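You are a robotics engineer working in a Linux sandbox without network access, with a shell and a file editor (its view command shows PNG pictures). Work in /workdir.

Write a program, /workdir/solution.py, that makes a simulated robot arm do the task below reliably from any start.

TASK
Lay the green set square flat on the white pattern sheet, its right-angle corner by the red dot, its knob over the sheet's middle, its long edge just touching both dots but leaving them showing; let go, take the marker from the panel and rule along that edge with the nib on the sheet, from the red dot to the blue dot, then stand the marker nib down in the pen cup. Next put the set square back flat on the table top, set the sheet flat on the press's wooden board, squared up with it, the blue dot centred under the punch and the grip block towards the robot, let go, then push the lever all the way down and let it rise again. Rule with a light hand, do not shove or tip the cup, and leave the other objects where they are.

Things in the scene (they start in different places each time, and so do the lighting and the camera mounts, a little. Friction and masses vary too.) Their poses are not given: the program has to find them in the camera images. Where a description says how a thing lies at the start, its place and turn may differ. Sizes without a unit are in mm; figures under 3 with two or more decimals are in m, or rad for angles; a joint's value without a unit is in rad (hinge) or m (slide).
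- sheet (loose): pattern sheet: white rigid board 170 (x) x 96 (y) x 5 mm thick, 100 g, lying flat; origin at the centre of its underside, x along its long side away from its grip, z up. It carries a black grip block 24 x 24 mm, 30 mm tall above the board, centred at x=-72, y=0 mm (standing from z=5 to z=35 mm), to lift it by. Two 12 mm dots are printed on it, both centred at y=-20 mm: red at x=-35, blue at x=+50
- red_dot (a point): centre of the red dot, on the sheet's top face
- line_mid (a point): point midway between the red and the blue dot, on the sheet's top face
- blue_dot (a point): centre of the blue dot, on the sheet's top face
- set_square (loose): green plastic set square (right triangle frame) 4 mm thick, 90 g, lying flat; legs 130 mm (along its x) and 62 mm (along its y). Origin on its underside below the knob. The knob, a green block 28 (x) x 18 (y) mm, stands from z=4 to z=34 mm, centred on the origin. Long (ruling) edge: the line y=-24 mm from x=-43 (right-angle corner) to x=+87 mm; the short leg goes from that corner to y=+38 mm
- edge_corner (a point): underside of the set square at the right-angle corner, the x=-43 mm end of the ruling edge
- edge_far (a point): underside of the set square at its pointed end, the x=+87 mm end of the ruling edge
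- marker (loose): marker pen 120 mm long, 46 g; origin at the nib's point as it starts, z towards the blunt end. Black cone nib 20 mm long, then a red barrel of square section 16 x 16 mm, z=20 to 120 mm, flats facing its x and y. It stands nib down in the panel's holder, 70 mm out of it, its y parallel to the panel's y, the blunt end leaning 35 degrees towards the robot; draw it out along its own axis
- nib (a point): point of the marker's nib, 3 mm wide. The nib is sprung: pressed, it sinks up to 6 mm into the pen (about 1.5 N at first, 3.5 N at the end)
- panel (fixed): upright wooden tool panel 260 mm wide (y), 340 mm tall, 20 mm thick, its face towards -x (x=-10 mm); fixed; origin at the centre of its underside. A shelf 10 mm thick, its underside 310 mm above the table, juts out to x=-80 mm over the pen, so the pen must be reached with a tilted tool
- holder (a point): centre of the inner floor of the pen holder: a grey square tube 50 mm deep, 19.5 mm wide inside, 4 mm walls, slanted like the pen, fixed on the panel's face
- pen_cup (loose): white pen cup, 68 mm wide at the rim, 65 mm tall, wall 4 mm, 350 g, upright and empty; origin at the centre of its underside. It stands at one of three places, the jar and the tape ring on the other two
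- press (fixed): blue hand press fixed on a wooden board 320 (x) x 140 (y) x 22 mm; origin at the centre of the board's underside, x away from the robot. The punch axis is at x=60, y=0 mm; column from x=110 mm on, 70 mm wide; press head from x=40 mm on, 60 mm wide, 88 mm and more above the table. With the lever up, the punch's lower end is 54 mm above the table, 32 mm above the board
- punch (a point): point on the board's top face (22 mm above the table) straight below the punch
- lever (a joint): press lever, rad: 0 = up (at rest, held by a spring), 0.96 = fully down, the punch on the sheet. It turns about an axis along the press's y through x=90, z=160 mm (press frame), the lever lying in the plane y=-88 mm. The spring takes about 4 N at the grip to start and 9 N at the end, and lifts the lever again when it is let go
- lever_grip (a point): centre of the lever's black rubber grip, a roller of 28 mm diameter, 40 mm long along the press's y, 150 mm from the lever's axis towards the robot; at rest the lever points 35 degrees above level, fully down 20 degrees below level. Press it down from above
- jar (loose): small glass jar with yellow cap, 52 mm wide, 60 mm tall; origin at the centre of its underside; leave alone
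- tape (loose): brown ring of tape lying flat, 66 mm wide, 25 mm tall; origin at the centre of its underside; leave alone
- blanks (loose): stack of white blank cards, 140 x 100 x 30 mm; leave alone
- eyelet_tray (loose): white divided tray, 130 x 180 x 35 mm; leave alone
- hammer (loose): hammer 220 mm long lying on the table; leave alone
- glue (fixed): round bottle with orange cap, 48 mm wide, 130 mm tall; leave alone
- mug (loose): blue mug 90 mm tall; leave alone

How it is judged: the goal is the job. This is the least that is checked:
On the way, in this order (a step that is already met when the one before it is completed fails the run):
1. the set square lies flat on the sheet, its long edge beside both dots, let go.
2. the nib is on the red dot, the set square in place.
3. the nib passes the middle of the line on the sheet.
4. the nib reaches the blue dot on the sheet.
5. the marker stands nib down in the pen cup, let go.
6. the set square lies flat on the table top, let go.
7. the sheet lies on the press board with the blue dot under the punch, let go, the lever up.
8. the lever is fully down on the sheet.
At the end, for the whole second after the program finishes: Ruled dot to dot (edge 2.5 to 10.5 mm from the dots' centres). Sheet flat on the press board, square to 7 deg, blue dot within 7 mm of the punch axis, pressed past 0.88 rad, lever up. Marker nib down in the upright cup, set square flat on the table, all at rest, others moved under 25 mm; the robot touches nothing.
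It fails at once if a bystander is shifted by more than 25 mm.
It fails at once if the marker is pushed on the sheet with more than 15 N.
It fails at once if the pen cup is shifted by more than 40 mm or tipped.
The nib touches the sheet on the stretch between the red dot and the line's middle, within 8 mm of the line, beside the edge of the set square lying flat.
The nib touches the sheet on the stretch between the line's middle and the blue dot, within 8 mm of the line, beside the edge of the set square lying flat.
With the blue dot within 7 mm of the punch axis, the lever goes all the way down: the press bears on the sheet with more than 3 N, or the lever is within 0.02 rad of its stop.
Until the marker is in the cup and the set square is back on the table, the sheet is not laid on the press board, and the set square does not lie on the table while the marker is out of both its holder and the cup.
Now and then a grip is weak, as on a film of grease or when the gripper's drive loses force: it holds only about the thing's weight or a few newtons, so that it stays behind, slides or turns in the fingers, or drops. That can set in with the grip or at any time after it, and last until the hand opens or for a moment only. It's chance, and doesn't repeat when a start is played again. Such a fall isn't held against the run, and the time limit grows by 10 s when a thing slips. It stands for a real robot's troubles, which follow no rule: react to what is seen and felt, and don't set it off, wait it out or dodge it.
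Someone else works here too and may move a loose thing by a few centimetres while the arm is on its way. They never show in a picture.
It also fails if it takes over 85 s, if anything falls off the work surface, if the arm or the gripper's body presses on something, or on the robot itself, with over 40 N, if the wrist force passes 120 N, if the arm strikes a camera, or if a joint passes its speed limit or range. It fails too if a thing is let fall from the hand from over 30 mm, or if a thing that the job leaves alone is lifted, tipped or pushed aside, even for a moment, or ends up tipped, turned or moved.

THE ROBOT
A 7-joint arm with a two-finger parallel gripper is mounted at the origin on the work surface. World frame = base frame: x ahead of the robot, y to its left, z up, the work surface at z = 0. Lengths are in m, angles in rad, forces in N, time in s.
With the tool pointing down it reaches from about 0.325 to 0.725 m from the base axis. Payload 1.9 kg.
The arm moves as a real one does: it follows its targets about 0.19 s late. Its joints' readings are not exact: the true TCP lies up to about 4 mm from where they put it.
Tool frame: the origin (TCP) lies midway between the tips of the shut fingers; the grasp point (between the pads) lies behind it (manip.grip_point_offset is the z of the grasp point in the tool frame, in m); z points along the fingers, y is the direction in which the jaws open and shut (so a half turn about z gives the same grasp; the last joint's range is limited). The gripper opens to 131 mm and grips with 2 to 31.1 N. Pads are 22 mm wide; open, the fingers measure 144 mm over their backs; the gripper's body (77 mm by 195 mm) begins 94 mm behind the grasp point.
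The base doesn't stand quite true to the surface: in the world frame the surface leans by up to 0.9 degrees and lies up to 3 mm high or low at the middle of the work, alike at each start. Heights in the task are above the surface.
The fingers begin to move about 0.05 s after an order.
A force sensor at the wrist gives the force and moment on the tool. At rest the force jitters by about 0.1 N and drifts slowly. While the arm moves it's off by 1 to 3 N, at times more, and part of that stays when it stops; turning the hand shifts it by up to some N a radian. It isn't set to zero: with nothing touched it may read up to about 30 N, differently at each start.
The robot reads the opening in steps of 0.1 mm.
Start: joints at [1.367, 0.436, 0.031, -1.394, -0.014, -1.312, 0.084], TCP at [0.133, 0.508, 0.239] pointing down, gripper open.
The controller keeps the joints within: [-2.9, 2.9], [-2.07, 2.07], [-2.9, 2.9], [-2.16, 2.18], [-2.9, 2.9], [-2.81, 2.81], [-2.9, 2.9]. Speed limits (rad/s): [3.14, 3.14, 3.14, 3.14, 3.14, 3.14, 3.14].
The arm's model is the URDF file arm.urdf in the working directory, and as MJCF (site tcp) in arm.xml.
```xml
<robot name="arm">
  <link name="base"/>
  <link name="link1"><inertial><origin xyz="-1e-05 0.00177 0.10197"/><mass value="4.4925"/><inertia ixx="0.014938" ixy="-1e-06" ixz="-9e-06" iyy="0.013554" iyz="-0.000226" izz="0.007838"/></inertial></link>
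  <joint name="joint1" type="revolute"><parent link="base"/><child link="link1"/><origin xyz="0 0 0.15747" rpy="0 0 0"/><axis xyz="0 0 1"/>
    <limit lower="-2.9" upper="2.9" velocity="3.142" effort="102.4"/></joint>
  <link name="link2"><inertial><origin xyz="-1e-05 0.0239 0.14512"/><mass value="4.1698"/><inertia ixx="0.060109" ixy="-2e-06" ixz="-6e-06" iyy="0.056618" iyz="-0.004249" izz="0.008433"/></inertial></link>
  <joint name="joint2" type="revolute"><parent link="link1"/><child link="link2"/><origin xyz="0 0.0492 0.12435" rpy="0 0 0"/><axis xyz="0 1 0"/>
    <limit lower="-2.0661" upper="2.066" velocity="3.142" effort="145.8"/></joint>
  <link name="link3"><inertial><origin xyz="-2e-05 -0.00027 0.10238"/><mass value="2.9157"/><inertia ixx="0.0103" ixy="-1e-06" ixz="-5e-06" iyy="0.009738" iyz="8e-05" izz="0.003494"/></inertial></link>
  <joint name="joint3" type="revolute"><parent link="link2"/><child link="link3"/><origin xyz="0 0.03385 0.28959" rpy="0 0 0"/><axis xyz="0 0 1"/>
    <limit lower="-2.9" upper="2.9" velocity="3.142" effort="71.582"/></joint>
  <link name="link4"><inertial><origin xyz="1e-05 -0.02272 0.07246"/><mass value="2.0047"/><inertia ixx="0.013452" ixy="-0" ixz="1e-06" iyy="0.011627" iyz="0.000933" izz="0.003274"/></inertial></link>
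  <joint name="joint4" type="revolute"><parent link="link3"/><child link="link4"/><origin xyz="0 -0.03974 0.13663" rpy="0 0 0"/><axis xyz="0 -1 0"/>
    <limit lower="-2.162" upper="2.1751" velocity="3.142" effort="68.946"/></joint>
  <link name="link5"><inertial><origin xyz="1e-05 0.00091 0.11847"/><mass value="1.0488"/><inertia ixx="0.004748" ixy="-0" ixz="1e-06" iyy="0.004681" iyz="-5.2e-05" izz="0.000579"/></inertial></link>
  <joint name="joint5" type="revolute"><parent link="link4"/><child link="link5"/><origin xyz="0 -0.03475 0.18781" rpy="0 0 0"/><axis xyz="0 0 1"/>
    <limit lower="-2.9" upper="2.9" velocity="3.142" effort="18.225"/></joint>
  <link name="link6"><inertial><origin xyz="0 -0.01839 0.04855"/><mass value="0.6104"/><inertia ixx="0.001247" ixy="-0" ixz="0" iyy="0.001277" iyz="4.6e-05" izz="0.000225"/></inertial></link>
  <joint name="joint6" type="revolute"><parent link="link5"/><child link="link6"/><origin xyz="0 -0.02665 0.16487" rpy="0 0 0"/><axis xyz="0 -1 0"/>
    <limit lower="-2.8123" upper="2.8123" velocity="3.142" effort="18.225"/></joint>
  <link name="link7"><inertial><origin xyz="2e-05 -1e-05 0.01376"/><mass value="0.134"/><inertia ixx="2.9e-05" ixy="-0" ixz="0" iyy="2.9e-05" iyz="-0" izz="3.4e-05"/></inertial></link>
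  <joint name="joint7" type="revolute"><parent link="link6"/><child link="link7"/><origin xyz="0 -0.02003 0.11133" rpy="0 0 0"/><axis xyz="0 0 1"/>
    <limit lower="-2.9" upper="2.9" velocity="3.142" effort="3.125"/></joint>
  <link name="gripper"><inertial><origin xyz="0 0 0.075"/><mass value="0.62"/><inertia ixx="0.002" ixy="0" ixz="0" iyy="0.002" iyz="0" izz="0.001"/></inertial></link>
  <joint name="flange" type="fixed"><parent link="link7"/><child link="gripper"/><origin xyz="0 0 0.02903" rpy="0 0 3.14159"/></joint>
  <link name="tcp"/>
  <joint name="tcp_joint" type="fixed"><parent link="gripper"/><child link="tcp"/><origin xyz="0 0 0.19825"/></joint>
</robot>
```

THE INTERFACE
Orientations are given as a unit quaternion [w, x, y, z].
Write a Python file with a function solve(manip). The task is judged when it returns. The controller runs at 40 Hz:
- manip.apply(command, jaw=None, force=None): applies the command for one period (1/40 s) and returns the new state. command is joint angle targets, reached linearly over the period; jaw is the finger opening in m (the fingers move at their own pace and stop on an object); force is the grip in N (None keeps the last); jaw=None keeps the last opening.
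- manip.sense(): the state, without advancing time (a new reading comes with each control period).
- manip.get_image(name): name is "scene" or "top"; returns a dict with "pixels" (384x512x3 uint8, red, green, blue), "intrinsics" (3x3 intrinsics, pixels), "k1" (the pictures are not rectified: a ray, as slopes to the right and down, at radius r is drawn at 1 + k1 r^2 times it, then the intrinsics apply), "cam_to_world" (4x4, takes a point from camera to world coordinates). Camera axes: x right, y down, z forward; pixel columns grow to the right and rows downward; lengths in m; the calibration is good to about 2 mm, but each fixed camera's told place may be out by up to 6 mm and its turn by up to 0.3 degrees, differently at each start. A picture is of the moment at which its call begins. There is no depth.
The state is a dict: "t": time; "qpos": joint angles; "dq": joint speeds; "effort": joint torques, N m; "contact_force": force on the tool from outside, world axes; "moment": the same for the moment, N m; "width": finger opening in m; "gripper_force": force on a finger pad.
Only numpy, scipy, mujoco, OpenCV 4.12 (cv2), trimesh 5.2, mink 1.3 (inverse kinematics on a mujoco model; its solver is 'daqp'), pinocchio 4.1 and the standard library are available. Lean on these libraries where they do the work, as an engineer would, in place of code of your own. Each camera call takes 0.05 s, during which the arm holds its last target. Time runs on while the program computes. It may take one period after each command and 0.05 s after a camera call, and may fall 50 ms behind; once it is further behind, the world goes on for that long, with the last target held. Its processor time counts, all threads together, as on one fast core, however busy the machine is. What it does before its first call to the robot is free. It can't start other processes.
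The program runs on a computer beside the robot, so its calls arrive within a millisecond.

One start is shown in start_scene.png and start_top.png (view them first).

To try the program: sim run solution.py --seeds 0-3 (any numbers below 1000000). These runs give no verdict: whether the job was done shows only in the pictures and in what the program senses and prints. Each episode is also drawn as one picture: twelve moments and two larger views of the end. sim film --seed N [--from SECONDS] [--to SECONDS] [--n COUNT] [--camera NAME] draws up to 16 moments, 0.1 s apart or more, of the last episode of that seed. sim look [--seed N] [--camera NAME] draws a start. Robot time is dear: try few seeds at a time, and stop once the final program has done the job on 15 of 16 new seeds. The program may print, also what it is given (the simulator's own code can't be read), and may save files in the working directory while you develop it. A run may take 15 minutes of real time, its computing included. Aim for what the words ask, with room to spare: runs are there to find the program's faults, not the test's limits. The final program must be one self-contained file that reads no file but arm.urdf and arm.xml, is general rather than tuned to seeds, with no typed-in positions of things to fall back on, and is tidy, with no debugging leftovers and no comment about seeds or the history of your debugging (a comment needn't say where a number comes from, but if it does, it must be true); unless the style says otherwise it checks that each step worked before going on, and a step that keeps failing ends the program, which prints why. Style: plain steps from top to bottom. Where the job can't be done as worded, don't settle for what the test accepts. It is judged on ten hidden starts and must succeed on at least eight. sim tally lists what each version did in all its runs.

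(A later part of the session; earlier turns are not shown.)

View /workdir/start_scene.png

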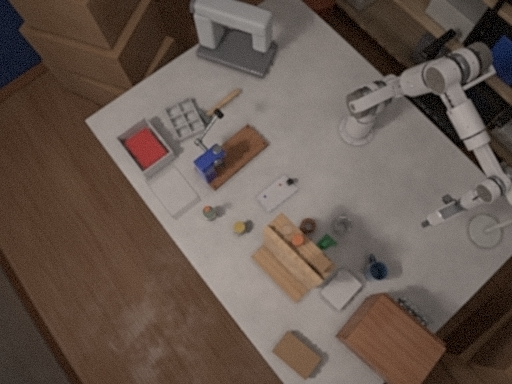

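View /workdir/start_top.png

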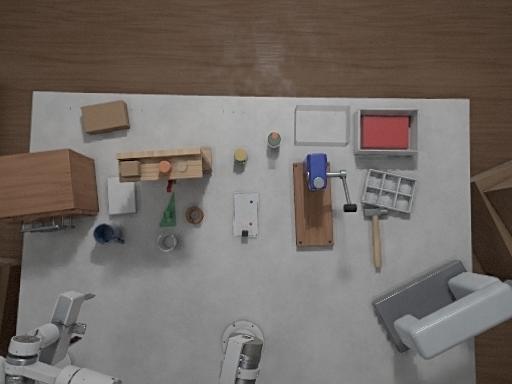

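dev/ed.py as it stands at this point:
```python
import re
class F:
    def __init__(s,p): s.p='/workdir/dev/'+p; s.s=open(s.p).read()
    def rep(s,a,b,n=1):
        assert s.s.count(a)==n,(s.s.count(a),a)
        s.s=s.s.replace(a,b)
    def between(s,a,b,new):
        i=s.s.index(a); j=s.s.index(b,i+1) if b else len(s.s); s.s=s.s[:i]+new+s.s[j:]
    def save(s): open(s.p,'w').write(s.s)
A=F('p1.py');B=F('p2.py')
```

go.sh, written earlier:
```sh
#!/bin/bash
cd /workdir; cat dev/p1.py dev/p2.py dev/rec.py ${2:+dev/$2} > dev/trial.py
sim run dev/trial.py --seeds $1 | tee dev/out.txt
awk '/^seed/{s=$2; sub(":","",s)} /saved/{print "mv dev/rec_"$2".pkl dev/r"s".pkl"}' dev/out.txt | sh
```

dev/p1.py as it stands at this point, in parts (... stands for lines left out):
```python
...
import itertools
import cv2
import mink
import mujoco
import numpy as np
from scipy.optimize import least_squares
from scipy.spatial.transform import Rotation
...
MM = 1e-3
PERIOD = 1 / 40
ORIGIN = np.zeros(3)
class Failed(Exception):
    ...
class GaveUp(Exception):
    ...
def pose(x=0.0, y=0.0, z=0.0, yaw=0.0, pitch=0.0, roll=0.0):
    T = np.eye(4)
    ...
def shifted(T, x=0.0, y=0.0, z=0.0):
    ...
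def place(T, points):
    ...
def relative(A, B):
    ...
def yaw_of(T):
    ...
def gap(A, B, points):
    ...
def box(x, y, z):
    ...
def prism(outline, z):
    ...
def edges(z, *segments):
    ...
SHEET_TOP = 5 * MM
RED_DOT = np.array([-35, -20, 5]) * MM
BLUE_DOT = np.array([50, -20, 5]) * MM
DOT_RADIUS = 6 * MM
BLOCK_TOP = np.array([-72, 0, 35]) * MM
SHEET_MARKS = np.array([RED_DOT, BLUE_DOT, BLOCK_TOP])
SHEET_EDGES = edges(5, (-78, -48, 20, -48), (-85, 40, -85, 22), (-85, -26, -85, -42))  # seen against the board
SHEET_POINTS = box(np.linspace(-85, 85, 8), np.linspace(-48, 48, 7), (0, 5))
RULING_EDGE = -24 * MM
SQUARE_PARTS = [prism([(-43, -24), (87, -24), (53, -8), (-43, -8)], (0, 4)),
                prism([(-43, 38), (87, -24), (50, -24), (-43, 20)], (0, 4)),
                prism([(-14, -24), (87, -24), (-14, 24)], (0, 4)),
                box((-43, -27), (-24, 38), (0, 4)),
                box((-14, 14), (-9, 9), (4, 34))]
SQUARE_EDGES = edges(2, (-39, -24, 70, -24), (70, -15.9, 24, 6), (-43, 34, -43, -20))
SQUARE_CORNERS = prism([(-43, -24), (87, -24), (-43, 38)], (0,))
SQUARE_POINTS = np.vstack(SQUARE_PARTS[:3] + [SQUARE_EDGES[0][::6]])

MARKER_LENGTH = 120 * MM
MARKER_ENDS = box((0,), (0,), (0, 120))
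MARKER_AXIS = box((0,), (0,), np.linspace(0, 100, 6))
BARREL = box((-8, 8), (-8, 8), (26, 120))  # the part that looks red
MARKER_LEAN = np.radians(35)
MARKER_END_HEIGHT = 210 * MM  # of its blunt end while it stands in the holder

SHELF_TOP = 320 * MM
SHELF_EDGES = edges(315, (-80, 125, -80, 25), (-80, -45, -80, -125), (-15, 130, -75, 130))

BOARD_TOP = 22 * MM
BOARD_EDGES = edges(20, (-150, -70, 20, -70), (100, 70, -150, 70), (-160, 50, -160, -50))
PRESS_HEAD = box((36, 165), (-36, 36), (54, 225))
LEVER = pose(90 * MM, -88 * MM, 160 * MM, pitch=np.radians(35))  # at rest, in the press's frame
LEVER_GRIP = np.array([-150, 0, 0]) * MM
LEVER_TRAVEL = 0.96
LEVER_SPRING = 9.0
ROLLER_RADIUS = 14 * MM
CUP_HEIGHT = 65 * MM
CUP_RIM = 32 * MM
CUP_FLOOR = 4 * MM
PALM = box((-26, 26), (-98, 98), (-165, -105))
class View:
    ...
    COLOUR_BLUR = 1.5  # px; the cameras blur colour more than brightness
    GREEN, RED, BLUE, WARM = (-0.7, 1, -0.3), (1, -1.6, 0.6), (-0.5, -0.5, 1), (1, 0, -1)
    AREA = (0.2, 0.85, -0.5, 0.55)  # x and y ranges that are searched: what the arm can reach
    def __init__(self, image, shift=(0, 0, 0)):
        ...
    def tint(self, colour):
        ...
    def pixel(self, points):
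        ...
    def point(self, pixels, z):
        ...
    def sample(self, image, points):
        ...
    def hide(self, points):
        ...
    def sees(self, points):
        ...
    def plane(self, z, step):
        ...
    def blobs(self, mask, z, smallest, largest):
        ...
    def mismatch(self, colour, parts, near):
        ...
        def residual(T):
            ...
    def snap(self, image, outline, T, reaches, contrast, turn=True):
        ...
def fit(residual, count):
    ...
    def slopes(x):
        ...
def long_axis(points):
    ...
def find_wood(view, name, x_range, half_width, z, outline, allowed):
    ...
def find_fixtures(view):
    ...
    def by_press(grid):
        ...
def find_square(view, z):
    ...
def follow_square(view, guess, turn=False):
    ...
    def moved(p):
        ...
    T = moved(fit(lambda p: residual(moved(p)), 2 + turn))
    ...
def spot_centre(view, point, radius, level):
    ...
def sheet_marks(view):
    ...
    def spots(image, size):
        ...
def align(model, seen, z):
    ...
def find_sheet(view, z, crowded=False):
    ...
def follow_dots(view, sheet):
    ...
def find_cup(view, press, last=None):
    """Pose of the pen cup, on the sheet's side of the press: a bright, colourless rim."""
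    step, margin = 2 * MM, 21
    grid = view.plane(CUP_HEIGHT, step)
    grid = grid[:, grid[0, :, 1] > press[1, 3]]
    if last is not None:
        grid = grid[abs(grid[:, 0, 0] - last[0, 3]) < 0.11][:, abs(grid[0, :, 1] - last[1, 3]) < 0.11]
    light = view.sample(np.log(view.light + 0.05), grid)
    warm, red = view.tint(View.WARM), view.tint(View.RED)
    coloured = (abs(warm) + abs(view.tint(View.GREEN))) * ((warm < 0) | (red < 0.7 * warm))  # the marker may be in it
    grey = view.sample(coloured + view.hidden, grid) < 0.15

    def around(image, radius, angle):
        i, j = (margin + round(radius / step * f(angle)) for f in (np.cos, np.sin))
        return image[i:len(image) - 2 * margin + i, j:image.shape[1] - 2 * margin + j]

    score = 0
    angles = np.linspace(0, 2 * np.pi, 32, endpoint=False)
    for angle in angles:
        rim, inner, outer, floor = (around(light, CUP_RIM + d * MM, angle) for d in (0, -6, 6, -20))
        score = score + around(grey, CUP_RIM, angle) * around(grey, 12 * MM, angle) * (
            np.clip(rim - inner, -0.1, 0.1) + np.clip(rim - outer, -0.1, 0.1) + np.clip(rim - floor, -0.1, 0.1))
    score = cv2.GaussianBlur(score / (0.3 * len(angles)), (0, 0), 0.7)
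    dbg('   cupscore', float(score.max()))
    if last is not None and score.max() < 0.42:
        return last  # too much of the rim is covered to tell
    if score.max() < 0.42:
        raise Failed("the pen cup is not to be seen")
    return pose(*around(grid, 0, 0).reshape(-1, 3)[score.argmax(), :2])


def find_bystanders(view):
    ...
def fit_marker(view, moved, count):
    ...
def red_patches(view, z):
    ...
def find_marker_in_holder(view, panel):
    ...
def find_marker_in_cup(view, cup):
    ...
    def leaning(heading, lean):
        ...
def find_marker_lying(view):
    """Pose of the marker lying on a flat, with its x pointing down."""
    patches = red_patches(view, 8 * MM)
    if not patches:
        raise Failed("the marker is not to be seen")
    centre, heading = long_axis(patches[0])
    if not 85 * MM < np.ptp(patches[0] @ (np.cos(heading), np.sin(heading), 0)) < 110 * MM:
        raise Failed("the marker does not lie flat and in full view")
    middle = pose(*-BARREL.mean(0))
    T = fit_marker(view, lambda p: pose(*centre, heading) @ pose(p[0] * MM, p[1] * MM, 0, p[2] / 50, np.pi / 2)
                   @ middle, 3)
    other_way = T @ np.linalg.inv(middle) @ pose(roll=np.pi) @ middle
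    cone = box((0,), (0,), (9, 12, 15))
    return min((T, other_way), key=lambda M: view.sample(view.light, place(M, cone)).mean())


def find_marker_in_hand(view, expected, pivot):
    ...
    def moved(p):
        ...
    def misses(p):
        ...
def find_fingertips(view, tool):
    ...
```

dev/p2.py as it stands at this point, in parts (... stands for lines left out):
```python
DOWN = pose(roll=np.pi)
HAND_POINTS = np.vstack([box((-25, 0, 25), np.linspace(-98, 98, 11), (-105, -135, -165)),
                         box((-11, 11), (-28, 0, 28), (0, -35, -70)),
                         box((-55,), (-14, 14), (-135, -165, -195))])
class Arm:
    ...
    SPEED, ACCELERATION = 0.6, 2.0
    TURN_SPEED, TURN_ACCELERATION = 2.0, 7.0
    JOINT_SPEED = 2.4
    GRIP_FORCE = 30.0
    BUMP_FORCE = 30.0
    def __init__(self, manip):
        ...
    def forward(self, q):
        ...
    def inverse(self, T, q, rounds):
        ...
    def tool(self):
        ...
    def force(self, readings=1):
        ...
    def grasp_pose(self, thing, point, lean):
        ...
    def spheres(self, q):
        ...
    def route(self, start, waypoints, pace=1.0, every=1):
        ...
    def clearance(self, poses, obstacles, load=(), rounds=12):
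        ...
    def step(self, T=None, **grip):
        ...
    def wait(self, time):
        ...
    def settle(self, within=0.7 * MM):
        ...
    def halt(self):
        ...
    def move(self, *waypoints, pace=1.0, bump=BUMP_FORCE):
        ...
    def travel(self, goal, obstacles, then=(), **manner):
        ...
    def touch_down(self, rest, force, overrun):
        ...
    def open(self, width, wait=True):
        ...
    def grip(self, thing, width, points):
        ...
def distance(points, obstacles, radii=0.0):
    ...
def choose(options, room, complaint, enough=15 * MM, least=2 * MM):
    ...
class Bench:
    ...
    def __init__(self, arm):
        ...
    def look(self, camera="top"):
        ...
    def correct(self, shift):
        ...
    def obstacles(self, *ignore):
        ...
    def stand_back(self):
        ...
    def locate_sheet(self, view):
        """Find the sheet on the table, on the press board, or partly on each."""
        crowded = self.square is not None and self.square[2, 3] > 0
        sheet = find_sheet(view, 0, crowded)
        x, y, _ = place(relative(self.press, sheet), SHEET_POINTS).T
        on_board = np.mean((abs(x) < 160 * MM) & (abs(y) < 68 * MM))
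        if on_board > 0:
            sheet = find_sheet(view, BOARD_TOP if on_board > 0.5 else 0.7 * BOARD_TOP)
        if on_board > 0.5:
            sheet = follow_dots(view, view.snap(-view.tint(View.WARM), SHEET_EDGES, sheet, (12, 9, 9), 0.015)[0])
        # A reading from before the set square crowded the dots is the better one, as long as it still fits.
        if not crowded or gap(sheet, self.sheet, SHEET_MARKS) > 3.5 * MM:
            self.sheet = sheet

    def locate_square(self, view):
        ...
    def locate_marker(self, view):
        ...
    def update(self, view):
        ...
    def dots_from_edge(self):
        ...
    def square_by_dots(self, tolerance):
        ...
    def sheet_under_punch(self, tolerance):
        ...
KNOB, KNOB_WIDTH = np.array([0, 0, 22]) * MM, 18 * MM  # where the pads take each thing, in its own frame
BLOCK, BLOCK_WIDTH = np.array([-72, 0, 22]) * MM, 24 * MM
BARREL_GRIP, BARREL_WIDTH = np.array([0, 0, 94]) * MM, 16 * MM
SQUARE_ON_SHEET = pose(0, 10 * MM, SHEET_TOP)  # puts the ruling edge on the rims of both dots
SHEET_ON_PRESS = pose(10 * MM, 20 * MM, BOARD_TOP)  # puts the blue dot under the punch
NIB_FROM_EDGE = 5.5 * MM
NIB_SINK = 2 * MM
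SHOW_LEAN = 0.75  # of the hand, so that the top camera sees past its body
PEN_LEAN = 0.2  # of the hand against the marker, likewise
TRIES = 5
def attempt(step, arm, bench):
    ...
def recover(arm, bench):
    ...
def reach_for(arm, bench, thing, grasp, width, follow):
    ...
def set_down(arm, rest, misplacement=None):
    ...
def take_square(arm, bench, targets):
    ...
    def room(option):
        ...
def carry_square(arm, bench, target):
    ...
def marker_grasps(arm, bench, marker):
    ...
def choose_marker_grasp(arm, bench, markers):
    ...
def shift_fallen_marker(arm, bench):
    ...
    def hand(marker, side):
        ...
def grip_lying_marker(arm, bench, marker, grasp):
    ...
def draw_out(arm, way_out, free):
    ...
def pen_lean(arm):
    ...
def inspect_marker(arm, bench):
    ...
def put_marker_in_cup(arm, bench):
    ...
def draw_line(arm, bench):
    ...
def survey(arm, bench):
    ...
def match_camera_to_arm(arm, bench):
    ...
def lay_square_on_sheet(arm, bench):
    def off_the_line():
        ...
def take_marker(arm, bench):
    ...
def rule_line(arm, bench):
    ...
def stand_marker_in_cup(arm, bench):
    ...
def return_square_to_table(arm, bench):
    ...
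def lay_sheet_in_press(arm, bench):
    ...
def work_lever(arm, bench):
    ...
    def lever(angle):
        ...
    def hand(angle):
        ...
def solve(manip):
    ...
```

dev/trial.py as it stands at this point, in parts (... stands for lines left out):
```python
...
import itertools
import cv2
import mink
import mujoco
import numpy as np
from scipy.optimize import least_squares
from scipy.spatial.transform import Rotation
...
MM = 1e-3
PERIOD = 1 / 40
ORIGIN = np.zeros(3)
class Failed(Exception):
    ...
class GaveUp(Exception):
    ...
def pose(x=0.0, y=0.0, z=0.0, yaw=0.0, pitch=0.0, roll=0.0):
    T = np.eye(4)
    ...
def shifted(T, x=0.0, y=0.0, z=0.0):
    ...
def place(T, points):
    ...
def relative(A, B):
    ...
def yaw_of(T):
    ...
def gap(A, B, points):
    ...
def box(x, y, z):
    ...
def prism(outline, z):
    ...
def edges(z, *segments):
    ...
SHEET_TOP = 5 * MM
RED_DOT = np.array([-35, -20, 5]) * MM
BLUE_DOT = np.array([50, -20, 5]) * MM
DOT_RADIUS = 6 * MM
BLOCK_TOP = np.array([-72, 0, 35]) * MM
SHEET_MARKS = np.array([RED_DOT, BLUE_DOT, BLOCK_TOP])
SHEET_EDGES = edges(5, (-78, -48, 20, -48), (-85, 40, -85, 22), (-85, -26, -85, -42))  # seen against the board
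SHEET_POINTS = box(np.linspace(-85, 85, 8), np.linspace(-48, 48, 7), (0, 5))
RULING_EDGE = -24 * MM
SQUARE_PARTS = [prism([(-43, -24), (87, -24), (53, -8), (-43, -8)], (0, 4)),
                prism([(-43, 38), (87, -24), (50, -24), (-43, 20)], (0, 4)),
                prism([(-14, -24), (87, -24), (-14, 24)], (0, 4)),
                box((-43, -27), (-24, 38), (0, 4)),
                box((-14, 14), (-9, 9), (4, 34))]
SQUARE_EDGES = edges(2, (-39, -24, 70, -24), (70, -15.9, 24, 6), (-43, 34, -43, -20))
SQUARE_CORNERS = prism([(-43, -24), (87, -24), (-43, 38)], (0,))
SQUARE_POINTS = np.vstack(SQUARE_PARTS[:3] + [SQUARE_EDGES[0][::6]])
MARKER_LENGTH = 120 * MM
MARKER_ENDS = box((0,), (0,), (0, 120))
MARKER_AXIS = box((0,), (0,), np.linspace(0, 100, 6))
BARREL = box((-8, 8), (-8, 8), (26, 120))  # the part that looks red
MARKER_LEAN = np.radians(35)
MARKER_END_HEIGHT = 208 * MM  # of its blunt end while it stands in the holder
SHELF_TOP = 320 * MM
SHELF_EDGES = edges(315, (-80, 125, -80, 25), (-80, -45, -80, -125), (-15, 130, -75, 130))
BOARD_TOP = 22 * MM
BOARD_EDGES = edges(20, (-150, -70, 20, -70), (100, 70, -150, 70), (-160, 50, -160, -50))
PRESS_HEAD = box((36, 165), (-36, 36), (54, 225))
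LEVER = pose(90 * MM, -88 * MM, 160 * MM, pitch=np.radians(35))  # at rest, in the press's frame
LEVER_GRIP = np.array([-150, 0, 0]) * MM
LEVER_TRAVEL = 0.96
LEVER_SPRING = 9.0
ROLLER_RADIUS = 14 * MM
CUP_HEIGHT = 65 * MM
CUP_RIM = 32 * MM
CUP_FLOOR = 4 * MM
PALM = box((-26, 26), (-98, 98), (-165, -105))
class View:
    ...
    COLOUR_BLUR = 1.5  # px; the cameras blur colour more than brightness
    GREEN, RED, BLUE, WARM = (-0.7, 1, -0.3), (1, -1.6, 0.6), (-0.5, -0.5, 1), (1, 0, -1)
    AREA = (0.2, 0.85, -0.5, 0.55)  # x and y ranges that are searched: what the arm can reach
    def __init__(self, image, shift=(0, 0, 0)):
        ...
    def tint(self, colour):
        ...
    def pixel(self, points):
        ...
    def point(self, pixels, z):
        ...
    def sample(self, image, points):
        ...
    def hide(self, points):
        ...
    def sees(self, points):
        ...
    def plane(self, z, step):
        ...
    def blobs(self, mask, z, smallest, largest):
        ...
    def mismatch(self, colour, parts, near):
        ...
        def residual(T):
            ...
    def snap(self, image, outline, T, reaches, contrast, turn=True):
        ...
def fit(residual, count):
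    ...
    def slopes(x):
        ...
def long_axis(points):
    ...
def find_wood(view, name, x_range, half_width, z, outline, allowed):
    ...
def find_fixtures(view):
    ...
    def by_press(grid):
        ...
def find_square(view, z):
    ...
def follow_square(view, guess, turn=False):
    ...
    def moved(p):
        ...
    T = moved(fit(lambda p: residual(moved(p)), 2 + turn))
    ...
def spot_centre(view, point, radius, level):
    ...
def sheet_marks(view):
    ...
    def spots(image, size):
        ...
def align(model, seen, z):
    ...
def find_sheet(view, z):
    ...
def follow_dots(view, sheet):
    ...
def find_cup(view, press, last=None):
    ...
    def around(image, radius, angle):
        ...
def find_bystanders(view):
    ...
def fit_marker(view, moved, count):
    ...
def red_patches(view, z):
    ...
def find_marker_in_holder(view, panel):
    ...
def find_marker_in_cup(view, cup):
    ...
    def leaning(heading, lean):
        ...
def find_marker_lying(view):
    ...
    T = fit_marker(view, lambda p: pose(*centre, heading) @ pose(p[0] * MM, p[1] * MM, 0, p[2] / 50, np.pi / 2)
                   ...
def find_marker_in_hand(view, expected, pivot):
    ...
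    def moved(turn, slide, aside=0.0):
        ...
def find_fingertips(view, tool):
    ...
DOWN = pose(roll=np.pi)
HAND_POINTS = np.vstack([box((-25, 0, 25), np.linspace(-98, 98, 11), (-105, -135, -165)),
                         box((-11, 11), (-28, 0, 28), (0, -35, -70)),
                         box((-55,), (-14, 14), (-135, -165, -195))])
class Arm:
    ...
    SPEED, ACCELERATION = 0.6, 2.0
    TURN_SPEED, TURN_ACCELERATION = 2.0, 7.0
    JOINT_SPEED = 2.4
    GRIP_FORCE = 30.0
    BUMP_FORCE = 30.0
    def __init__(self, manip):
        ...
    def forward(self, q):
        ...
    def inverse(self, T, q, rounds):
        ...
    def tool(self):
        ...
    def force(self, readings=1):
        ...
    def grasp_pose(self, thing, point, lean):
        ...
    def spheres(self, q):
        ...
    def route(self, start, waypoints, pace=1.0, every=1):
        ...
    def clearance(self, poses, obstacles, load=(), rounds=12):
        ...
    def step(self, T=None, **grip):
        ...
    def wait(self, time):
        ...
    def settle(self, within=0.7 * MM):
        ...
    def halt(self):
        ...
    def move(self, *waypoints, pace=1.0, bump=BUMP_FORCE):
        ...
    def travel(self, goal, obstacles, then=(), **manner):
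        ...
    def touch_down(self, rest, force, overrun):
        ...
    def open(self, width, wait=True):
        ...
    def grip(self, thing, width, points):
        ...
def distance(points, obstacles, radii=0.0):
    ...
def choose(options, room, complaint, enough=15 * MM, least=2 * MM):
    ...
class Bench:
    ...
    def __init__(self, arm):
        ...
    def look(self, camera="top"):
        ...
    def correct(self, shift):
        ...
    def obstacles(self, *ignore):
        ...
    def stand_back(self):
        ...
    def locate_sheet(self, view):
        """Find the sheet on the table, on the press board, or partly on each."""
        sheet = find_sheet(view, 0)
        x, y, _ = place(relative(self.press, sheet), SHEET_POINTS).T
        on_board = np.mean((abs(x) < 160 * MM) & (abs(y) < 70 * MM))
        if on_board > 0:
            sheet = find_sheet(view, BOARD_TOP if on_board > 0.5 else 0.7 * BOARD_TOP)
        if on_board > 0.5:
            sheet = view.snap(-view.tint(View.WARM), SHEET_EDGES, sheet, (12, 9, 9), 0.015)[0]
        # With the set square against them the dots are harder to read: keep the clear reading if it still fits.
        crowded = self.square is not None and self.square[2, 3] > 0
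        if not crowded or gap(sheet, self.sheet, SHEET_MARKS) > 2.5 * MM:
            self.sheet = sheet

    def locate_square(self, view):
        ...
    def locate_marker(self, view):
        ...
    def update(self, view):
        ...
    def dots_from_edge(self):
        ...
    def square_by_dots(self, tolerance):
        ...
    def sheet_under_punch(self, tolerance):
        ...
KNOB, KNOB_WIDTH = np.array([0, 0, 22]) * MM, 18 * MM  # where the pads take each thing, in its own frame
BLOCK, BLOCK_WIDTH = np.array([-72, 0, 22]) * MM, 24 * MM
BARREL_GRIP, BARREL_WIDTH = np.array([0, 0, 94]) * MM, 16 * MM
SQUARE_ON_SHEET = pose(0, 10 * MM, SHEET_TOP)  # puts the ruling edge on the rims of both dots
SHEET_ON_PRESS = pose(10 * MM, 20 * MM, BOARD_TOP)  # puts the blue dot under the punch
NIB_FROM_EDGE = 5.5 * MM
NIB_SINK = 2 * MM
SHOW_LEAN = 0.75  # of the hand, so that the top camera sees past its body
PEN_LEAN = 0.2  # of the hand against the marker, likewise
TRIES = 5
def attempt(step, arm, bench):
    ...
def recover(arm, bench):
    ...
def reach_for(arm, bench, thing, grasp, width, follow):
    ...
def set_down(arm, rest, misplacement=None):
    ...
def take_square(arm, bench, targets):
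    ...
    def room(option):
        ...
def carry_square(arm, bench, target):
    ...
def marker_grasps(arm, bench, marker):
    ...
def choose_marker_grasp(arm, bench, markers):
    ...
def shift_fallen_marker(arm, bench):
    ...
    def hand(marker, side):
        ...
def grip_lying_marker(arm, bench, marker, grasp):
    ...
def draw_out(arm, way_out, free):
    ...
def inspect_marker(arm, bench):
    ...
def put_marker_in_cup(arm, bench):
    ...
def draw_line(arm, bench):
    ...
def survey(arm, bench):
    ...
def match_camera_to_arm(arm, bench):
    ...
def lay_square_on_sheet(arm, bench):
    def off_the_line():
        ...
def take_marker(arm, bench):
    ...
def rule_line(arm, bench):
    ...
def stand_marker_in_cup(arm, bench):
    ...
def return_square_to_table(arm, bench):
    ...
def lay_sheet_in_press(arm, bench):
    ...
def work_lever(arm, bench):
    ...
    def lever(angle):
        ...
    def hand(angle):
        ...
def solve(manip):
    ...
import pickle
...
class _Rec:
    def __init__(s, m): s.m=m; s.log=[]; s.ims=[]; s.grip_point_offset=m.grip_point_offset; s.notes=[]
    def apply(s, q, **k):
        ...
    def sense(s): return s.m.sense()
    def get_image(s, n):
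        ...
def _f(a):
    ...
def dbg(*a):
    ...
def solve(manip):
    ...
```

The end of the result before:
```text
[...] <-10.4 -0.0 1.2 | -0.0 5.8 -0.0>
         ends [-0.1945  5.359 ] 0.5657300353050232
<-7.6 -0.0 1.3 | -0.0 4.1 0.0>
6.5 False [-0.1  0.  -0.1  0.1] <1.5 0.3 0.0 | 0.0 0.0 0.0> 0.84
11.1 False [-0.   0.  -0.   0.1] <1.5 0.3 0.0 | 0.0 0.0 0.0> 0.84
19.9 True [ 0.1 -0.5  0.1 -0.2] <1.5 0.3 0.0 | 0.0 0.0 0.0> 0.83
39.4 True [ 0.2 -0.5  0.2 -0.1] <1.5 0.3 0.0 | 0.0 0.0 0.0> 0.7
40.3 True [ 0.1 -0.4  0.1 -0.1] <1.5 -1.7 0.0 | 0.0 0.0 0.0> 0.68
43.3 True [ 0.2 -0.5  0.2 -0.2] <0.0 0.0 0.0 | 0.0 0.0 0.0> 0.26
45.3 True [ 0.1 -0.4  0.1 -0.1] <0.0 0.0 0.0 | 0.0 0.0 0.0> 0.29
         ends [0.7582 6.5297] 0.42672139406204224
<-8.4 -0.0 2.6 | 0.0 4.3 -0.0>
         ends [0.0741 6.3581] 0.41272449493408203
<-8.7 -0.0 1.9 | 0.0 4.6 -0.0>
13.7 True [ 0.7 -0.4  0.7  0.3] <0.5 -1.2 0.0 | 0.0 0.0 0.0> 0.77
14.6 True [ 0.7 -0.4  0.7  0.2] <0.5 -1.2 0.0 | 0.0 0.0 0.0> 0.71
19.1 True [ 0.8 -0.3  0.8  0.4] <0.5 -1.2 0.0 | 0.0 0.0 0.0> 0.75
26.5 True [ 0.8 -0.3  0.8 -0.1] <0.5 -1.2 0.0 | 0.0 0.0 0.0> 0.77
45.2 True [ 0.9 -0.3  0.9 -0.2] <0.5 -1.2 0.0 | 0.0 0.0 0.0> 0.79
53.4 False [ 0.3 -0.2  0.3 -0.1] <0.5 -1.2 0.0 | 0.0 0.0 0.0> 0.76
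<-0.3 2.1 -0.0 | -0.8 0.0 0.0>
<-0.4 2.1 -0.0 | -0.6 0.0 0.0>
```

```bash
cd /workdir/dev; python3 - <<'E'
from ed import *
A.rep("(26, 120))","(35, 120))");A.rep("85 * MM < np.ptp","74 * MM < np.ptp");A.rep("< 110 * MM:","< 102 * MM:")
B.rep("SHEET_MARKS) > 3.5 * MM","SHEET_MARKS) > 2.5 * MM")
A.rep("    dbg('   cupscore', float(score.max()))\n","    if score.max() < 0.5: dbg('   cupscore', float(score.max()))\n")
A.save();B.save()
E
./go.sh 5-8 | grep -v " seen"
```

```text
seed 5: ran (58.28 s, 0.06 s of it while the program computed)
  peaks (forces smoothed over 0.04 s; joint_speed as a share of its limit): {'wrist_N': 21.36, 'joint_speed': 0.71}
  printed:
    0.00 == survey
    0.10 == match_camera_to_arm
    3.17 tips [array([-5. ,  1.5]), array([-5.5,  1. ]), array([-5.5,  1. ]), array([-5. ,  1.5]), array([-5.5,  1.3])] <620.0 -120.0 200.0 | 0.0 -43.0 180.0>
    3.23 == lay_square_on_sheet
    5.30    again <0.6 -0.3 0.0 | -0.0 0.0 0.0> <443.6 350.1 10.9 | 3.3 -14.3 180.0>
    10.50    misplaced [ 0.41 -2.06 -0.  ]
    11.70    down <511.0 -45.0 5.9 | 11.2 0.0 0.0>
    13.18    camera -1.552
    13.18    dots [-31.89  53.11] [6.79 6.14]
    13.18 == take_marker
    13.18    grasp <573.8 302.8 180.8 | -2.3 -46.5 180.0> <-101.9 -2.2 210.0 | -0.0 -35.0 0.0>
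    17.50    give [0. 0. 0.]
    17.50 == rule_line
    17.50    dots [-31.89  53.11] [6.79 6.14]
    20.05    ends [1.98 2.25] 0.468
    20.05    inhand <-0.0 -0.0 0.0 | -0.0 0.0 -0.0> <661.2 -119.6 130.2 | 0.1 -31.5 -0.0>
    21.15    again <1.5 -0.3 0.0 | 0.0 0.0 0.0> <483.6 -80.3 87.7 | 10.8 -11.5 180.0>
    22.75    nib <481.6 -80.8 5.3 | 10.8 -0.0 -0.0>
    25.80    load 1.126 2.146
    26.25 == stand_marker_in_cup
    27.27    ends [1.73 4.65] 0.431
    27.27    inhand <-5.6 0.0 3.0 | -0.0 2.5 -0.0> <653.7 -119.3 127.5 | 0.1 -28.6 -0.0>
    29.23    cup <0.3 0.5 0.0 | 0.0 0.0 0.0> <377.3 283.9 81.5 | 14.7 -13.6 165.3>
    32.15    cupfloor <377.2 263.6 7.3 | 11.2 -0.0 -14.3>
    33.60    dots [-31.91  53.09] [6.88 6.28]
    33.60 == return_square_to_table
    34.80    again <1.1 -0.2 0.0 | 0.0 0.0 0.0> <510.9 -45.0 15.9 | 10.8 -14.3 180.0>
    39.95    down <440.3 351.4 -0.7 | 3.3 0.0 0.0>
    41.85 == lay_sheet_in_press
    43.00    again <0.3 -0.1 0.0 | -0.0 0.0 0.0> <445.3 -69.2 10.7 | 11.3 -11.5 180.0>
    44.85    lifted <-0.3 0.2 0.0 | -0.0 0.0 -0.0>
    47.65    down <602.5 -240.0 22.4 | -3.7 0.0 0.0>
    49.15    camera 0.525
    49.15    punch [-0.15 -0.14  0.  ] -0.767
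    49.15 == work_lever
    49.15    punch [-0.15 -0.14  0.  ] -0.767
    53.95    bottom 0.999 21.514 0.002 [-9.85  4.46 19.11]
    56.92    punch [-0.13  0.21 -0.  ] -0.460
    Done after 56.9 s.
    saved 40977545
seed 6: ran (34.29 s)
  peaks (forces smoothed over 0.04 s; joint_speed as a share of its limit): {'wrist_N': 42.72, 'joint_speed': 0.67}
  printed:
    0.00 == survey
    0.10 == match_camera_to_arm
    3.17 tips [array([-5. , -1.9]), array([-5. , -1.7]), array([-5. , -1.8]), array([-5.5, -2.3]), array([-5., -2.])] <590.0 -80.0 200.0 | 0.0 -43.0 180.0>
    3.23 == lay_square_on_sheet
    5.08    again <2.5 -0.7 0.0 | -0.0 0.0 0.0> <518.4 323.4 10.9 | -7.8 -14.3 180.0>
    10.15    misplaced [-0.33 -2.13 -0.  ]
    11.43    down <478.0 -18.0 6.1 | -8.8 0.0 0.0>
    12.88    camera -2.176
    12.88    dots [-36.41  48.58] [5.54 6.58]
    12.88 == take_marker
    12.88    grasp <603.9 223.4 180.8 | -10.7 -46.5 180.0> <-102.9 -0.5 210.0 | 0.0 -35.0 -0.0>
    17.02    give [0. 0. 0.]
    17.02 == rule_line
    17.02    dots [-36.41  48.58] [5.54 6.58]
    19.23    ends [-1.93 -0.77] 0.278
    19.23    inhand <0.0 0.0 0.0 | -0.0 0.0 0.0> <630.8 -80.3 130.1 | 0.0 -31.5 -0.1>
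    20.35    again <-0.1 -0.1 0.0 | -0.0 0.0 0.0> <440.1 -42.5 87.7 | -8.1 -11.5 180.0>
    21.70    nib <438.1 -42.2 7.4 | -8.1 -0.0 -0.0>
    24.75    load 1.673 2.661
    25.20 == stand_marker_in_cup
    26.25    ends [-1.24 -3.33] 0.279
    26.25    inhand <4.1 -0.0 -2.0 | -0.0 -1.9 0.0> <634.5 -80.0 128.2 | -0.2 -33.1 0.1>
    27.90    cupscore 0.012
    27.90    cup <0.0 0.0 0.0 | 0.0 0.0 0.0> <668.8 9.9 86.1 | 98.4 -9.3 -165.5>
    31.32    cupfloor <648.4 5.2 4.2 | 100.8 -0.0 14.3>
    32.0 s, stand_marker_in_cup: no clear way for the arm
    32.6 s, stand_marker_in_cup: no clear way for the arm
    33.1 s, stand_marker_in_cup: no clear way for the arm
    33.8 s, stand_marker_in_cup: no clear way for the arm
    34.2 s, stand_marker_in_cup: no clear way for the arm
    Stopped: stand_marker_in_cup failed 5 times, last because no clear way for the arm.
    saved 43695400
seed 7: ran (57.62 s, 0.12 s of it while the program computed)
  peaks (forces smoothed over 0.04 s; joint_speed as a share of its limit): {'wrist_N': 23.99, 'joint_speed': 0.7}
  printed:
    0.00 == survey
    0.16 == match_camera_to_arm
    2.76 tips [array([-4.5, -2.2]), array([-5. , -2.2]), array([-4.5, -2.3]), array([-4. , -2.6]), array([-4.5, -2. ])] <590.0 60.0 200.0 | 0.0 -43.0 180.0>
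    2.81 == lay_square_on_sheet
    4.01    again <3.3 -0.9 0.0 | -0.0 0.0 0.0> <528.9 302.3 10.9 | 3.4 -14.3 180.0>
    8.96    misplaced [ 0.   -0.18 -0.  ]
    8.96    down <555.1 1.0 5.8 | 1.0 0.0 0.0>
    10.51    camera -0.619
    10.51    dots [-35.83  49.17] [5.08 5.79]
    10.51 == take_marker
    10.51    grasp <616.7 246.9 180.8 | 5.8 -46.5 180.0> <-101.9 -0.7 210.0 | -0.0 -35.0 -0.0>
    14.98    give [0. 0. 0.]
    14.98 == rule_line
    14.98    dots [-35.83  49.17] [5.08 5.79]
    16.66    ends [-2.15  1.19] 0.497
    16.66    inhand <-0.0 0.0 0.0 | -0.0 0.0 0.0> <630.1 58.8 128.2 | -0.1 -31.3 0.0>
    17.88    again <0.6 -0.1 0.0 | -0.0 0.0 0.0> <521.9 -29.3 87.7 | 1.5 -11.5 180.0>
    19.31    nib <519.9 -29.4 7.0 | 1.5 -0.0 -0.0>
    22.36    load 1.465 2.457
    22.81 == stand_marker_in_cup
    23.86    ends [-1.76  0.04] 0.492
    23.86    inhand <0.0 0.0 0.0 | -0.0 0.0 -0.0> <630.5 61.1 127.5 | 0.1 -30.9 0.2>
    24.81    cup <0.0 -0.6 0.0 | 0.0 0.0 0.0> <716.7 -7.3 83.6 | 0.4 2.9 180.0>
    28.06    cupfloor <694.2 -7.5 5.9 | 0.4 14.3 -0.0>
    29.98    dots [-35.92  49.08] [4.95 5.83]
    29.98 == return_square_to_table
    31.16    again <0.5 -0.1 0.0 | -0.0 0.0 0.0> <558.5 1.1 15.9 | 1.6 -14.3 180.0>
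    32.36    PADFORCE 12.6
    32.38    PADFORCE 6.5
    32.8 s, return_square_to_table: it slipped out of the fingers
    34.46 == return_square_to_table
    35.63    again <-0.4 0.2 0.0 | 0.0 0.0 0.0> <558.4 1.3 15.9 | 1.7 -14.3 180.0>
    40.53    down <526.3 302.5 -0.7 | 3.5 0.0 0.0>
    42.23 == lay_sheet_in_press
    43.36    again <0.8 -0.5 0.0 | 0.0 0.0 0.0> <485.5 -9.7 10.7 | 1.1 -11.5 180.0>
    45.21    lifted <0.9 -0.6 -0.0 | -0.0 0.0 0.0>
    47.83    down <544.2 -180.0 22.5 | -4.2 0.0 0.0>
    49.23    camera 1.219
    49.23    punch [1.94 1.59 0.  ] 0.422
    49.23 == work_lever
    49.23    punch [1.94 1.59 0.  ] 0.422
    53.63    bottom 0.979 23.125 0.002 [-10.27   4.93  20.7 ]
    56.26    punch [1.94 2.47 0.  ] 1.003
    Done after 56.2 s.
    saved 39658343
seed 8: ran (61.98 s, 0.23 s of it while the program computed)
  peaks (forces smoothed over 0.04 s; joint_speed as a share of its limit): {'wrist_N': 22.41, 'joint_speed': 0.69}; upsets: ['set_square was moved 16 mm at 4.3 s']
  printed:
    0.00 == survey
    0.17 == match_camera_to_arm
    3.15 tips [array([-4.5, -3.1]), array([-3.5, -2.1]), array([-1.5, -2.4]), array([-3. , -3.3]), array([-2. , -2.2])] <620.0 -100.0 200.0 | 0.0 -43.0 180.0>
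    3.20 == lay_square_on_sheet
    4.92    again <8.4 13.7 0.0 | 0.0 0.0 0.0> <487.6 319.5 10.9 | -0.3 -14.3 180.0>
    4.9 s, lay_square_on_sheet: it has been moved
    6.42 == lay_square_on_sheet
    7.78    again <0.6 0.6 0.0 | -0.0 0.0 0.0> <495.5 332.1 10.9 | 0.4 -14.3 180.0>
    12.93    misplaced [-0.04  0.29  0.  ]
    12.93    down <490.4 -56.9 6.1 | 8.6 0.0 0.0>
    14.40    camera -0.489
    14.40    dots [-34.45  50.52] [4.64 6.82]
    14.40 == take_marker
    14.40    grasp <579.3 258.8 180.8 | -2.9 -46.5 180.0> <-103.9 0.6 210.0 | -0.0 -35.0 0.0>
    18.70    give [0. 0. 0.]
    18.70 == rule_line
    18.70    dots [-34.45  50.52] [4.64 6.82]
    21.02    ends [-0.81  3.23] 0.514
    21.02    inhand <-5.7 -0.0 0.2 | 0.0 3.2 0.0> <655.8 -100.1 127.3 | 0.0 -28.2 -0.0>
    22.15    again <1.7 -0.5 0.0 | 0.0 0.0 0.0> <467.3 -91.0 87.5 | 10.1 -11.5 180.0>
    23.55    nib <459.6 -92.5 6.9 | 10.1 3.2 -0.0>
    26.60    load 1.595 2.586
    27.05 == stand_marker_in_cup
    28.07    ends [ 1.1  12.61] 0.513
    28.07    inhand <-18.0 0.0 5.0 | 0.0 9.0 -0.0> <636.5 -99.7 120.9 | 0.1 -18.8 -0.0>
    28.0 s, stand_marker_in_cup: no clear way for the arm
    29.55 == stand_marker_in_cup
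    30.93    ends [-0.79 -9.07] 0.450
    30.93    inhand <13.6 0.0 -2.3 | -0.0 -6.7 -0.0> <650.2 -99.8 122.9 | 0.0 -25.7 0.0>
    32.83    cup <0.0 0.0 0.0 | 0.0 0.0 0.0> <362.6 241.0 83.9 | 13.0 -16.5 165.0>
    35.98    cupfloor <361.2 220.1 6.2 | 8.7 -0.0 -14.3>
    37.35    dots [-34.46  50.51] [4.53 6.71]
    37.35 == return_square_to_table
    38.52    again <1.6 -0.3 0.0 | -0.0 0.0 0.0> <492.0 -56.7 15.9 | 10.1 -14.3 180.0>
    39.75    PADFORCE 25.0
    44.36    down <484.2 320.4 -3.9 | -0.7 0.0 0.0>
    46.01 == lay_sheet_in_press
    47.13    again <0.2 0.3 0.0 | 0.0 0.0 0.0> <423.6 -76.7 10.7 | 8.6 -11.5 180.0>
    48.98    lifted <-0.8 -0.1 0.0 | -0.0 0.0 -0.0>
    51.76    down <552.9 -254.1 22.6 | 3.8 0.0 0.0>
    53.18    camera -0.141
    53.18    punch [-0.16 -1.02  0.  ] -1.010
    53.18 == work_lever
    53.18    punch [-0.16 -1.02  0.  ] -1.010
    57.76    bottom 0.992 21.852 0.002 [-9.87  4.14 19.71]
    60.58    punch [-0.18  0.09  0.  ] -0.225
    Done after 60.5 s.
    saved 43179893
seed 5 drawn, picture: /workdir/pics/film_28_5.png
seed 6 drawn, picture: /workdir/pics/film_28_6.png
seed 7 drawn, picture: /workdir/pics/film_28_7.png
seed 8 drawn, picture: /workdir/pics/film_28_8.png
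4 run
```

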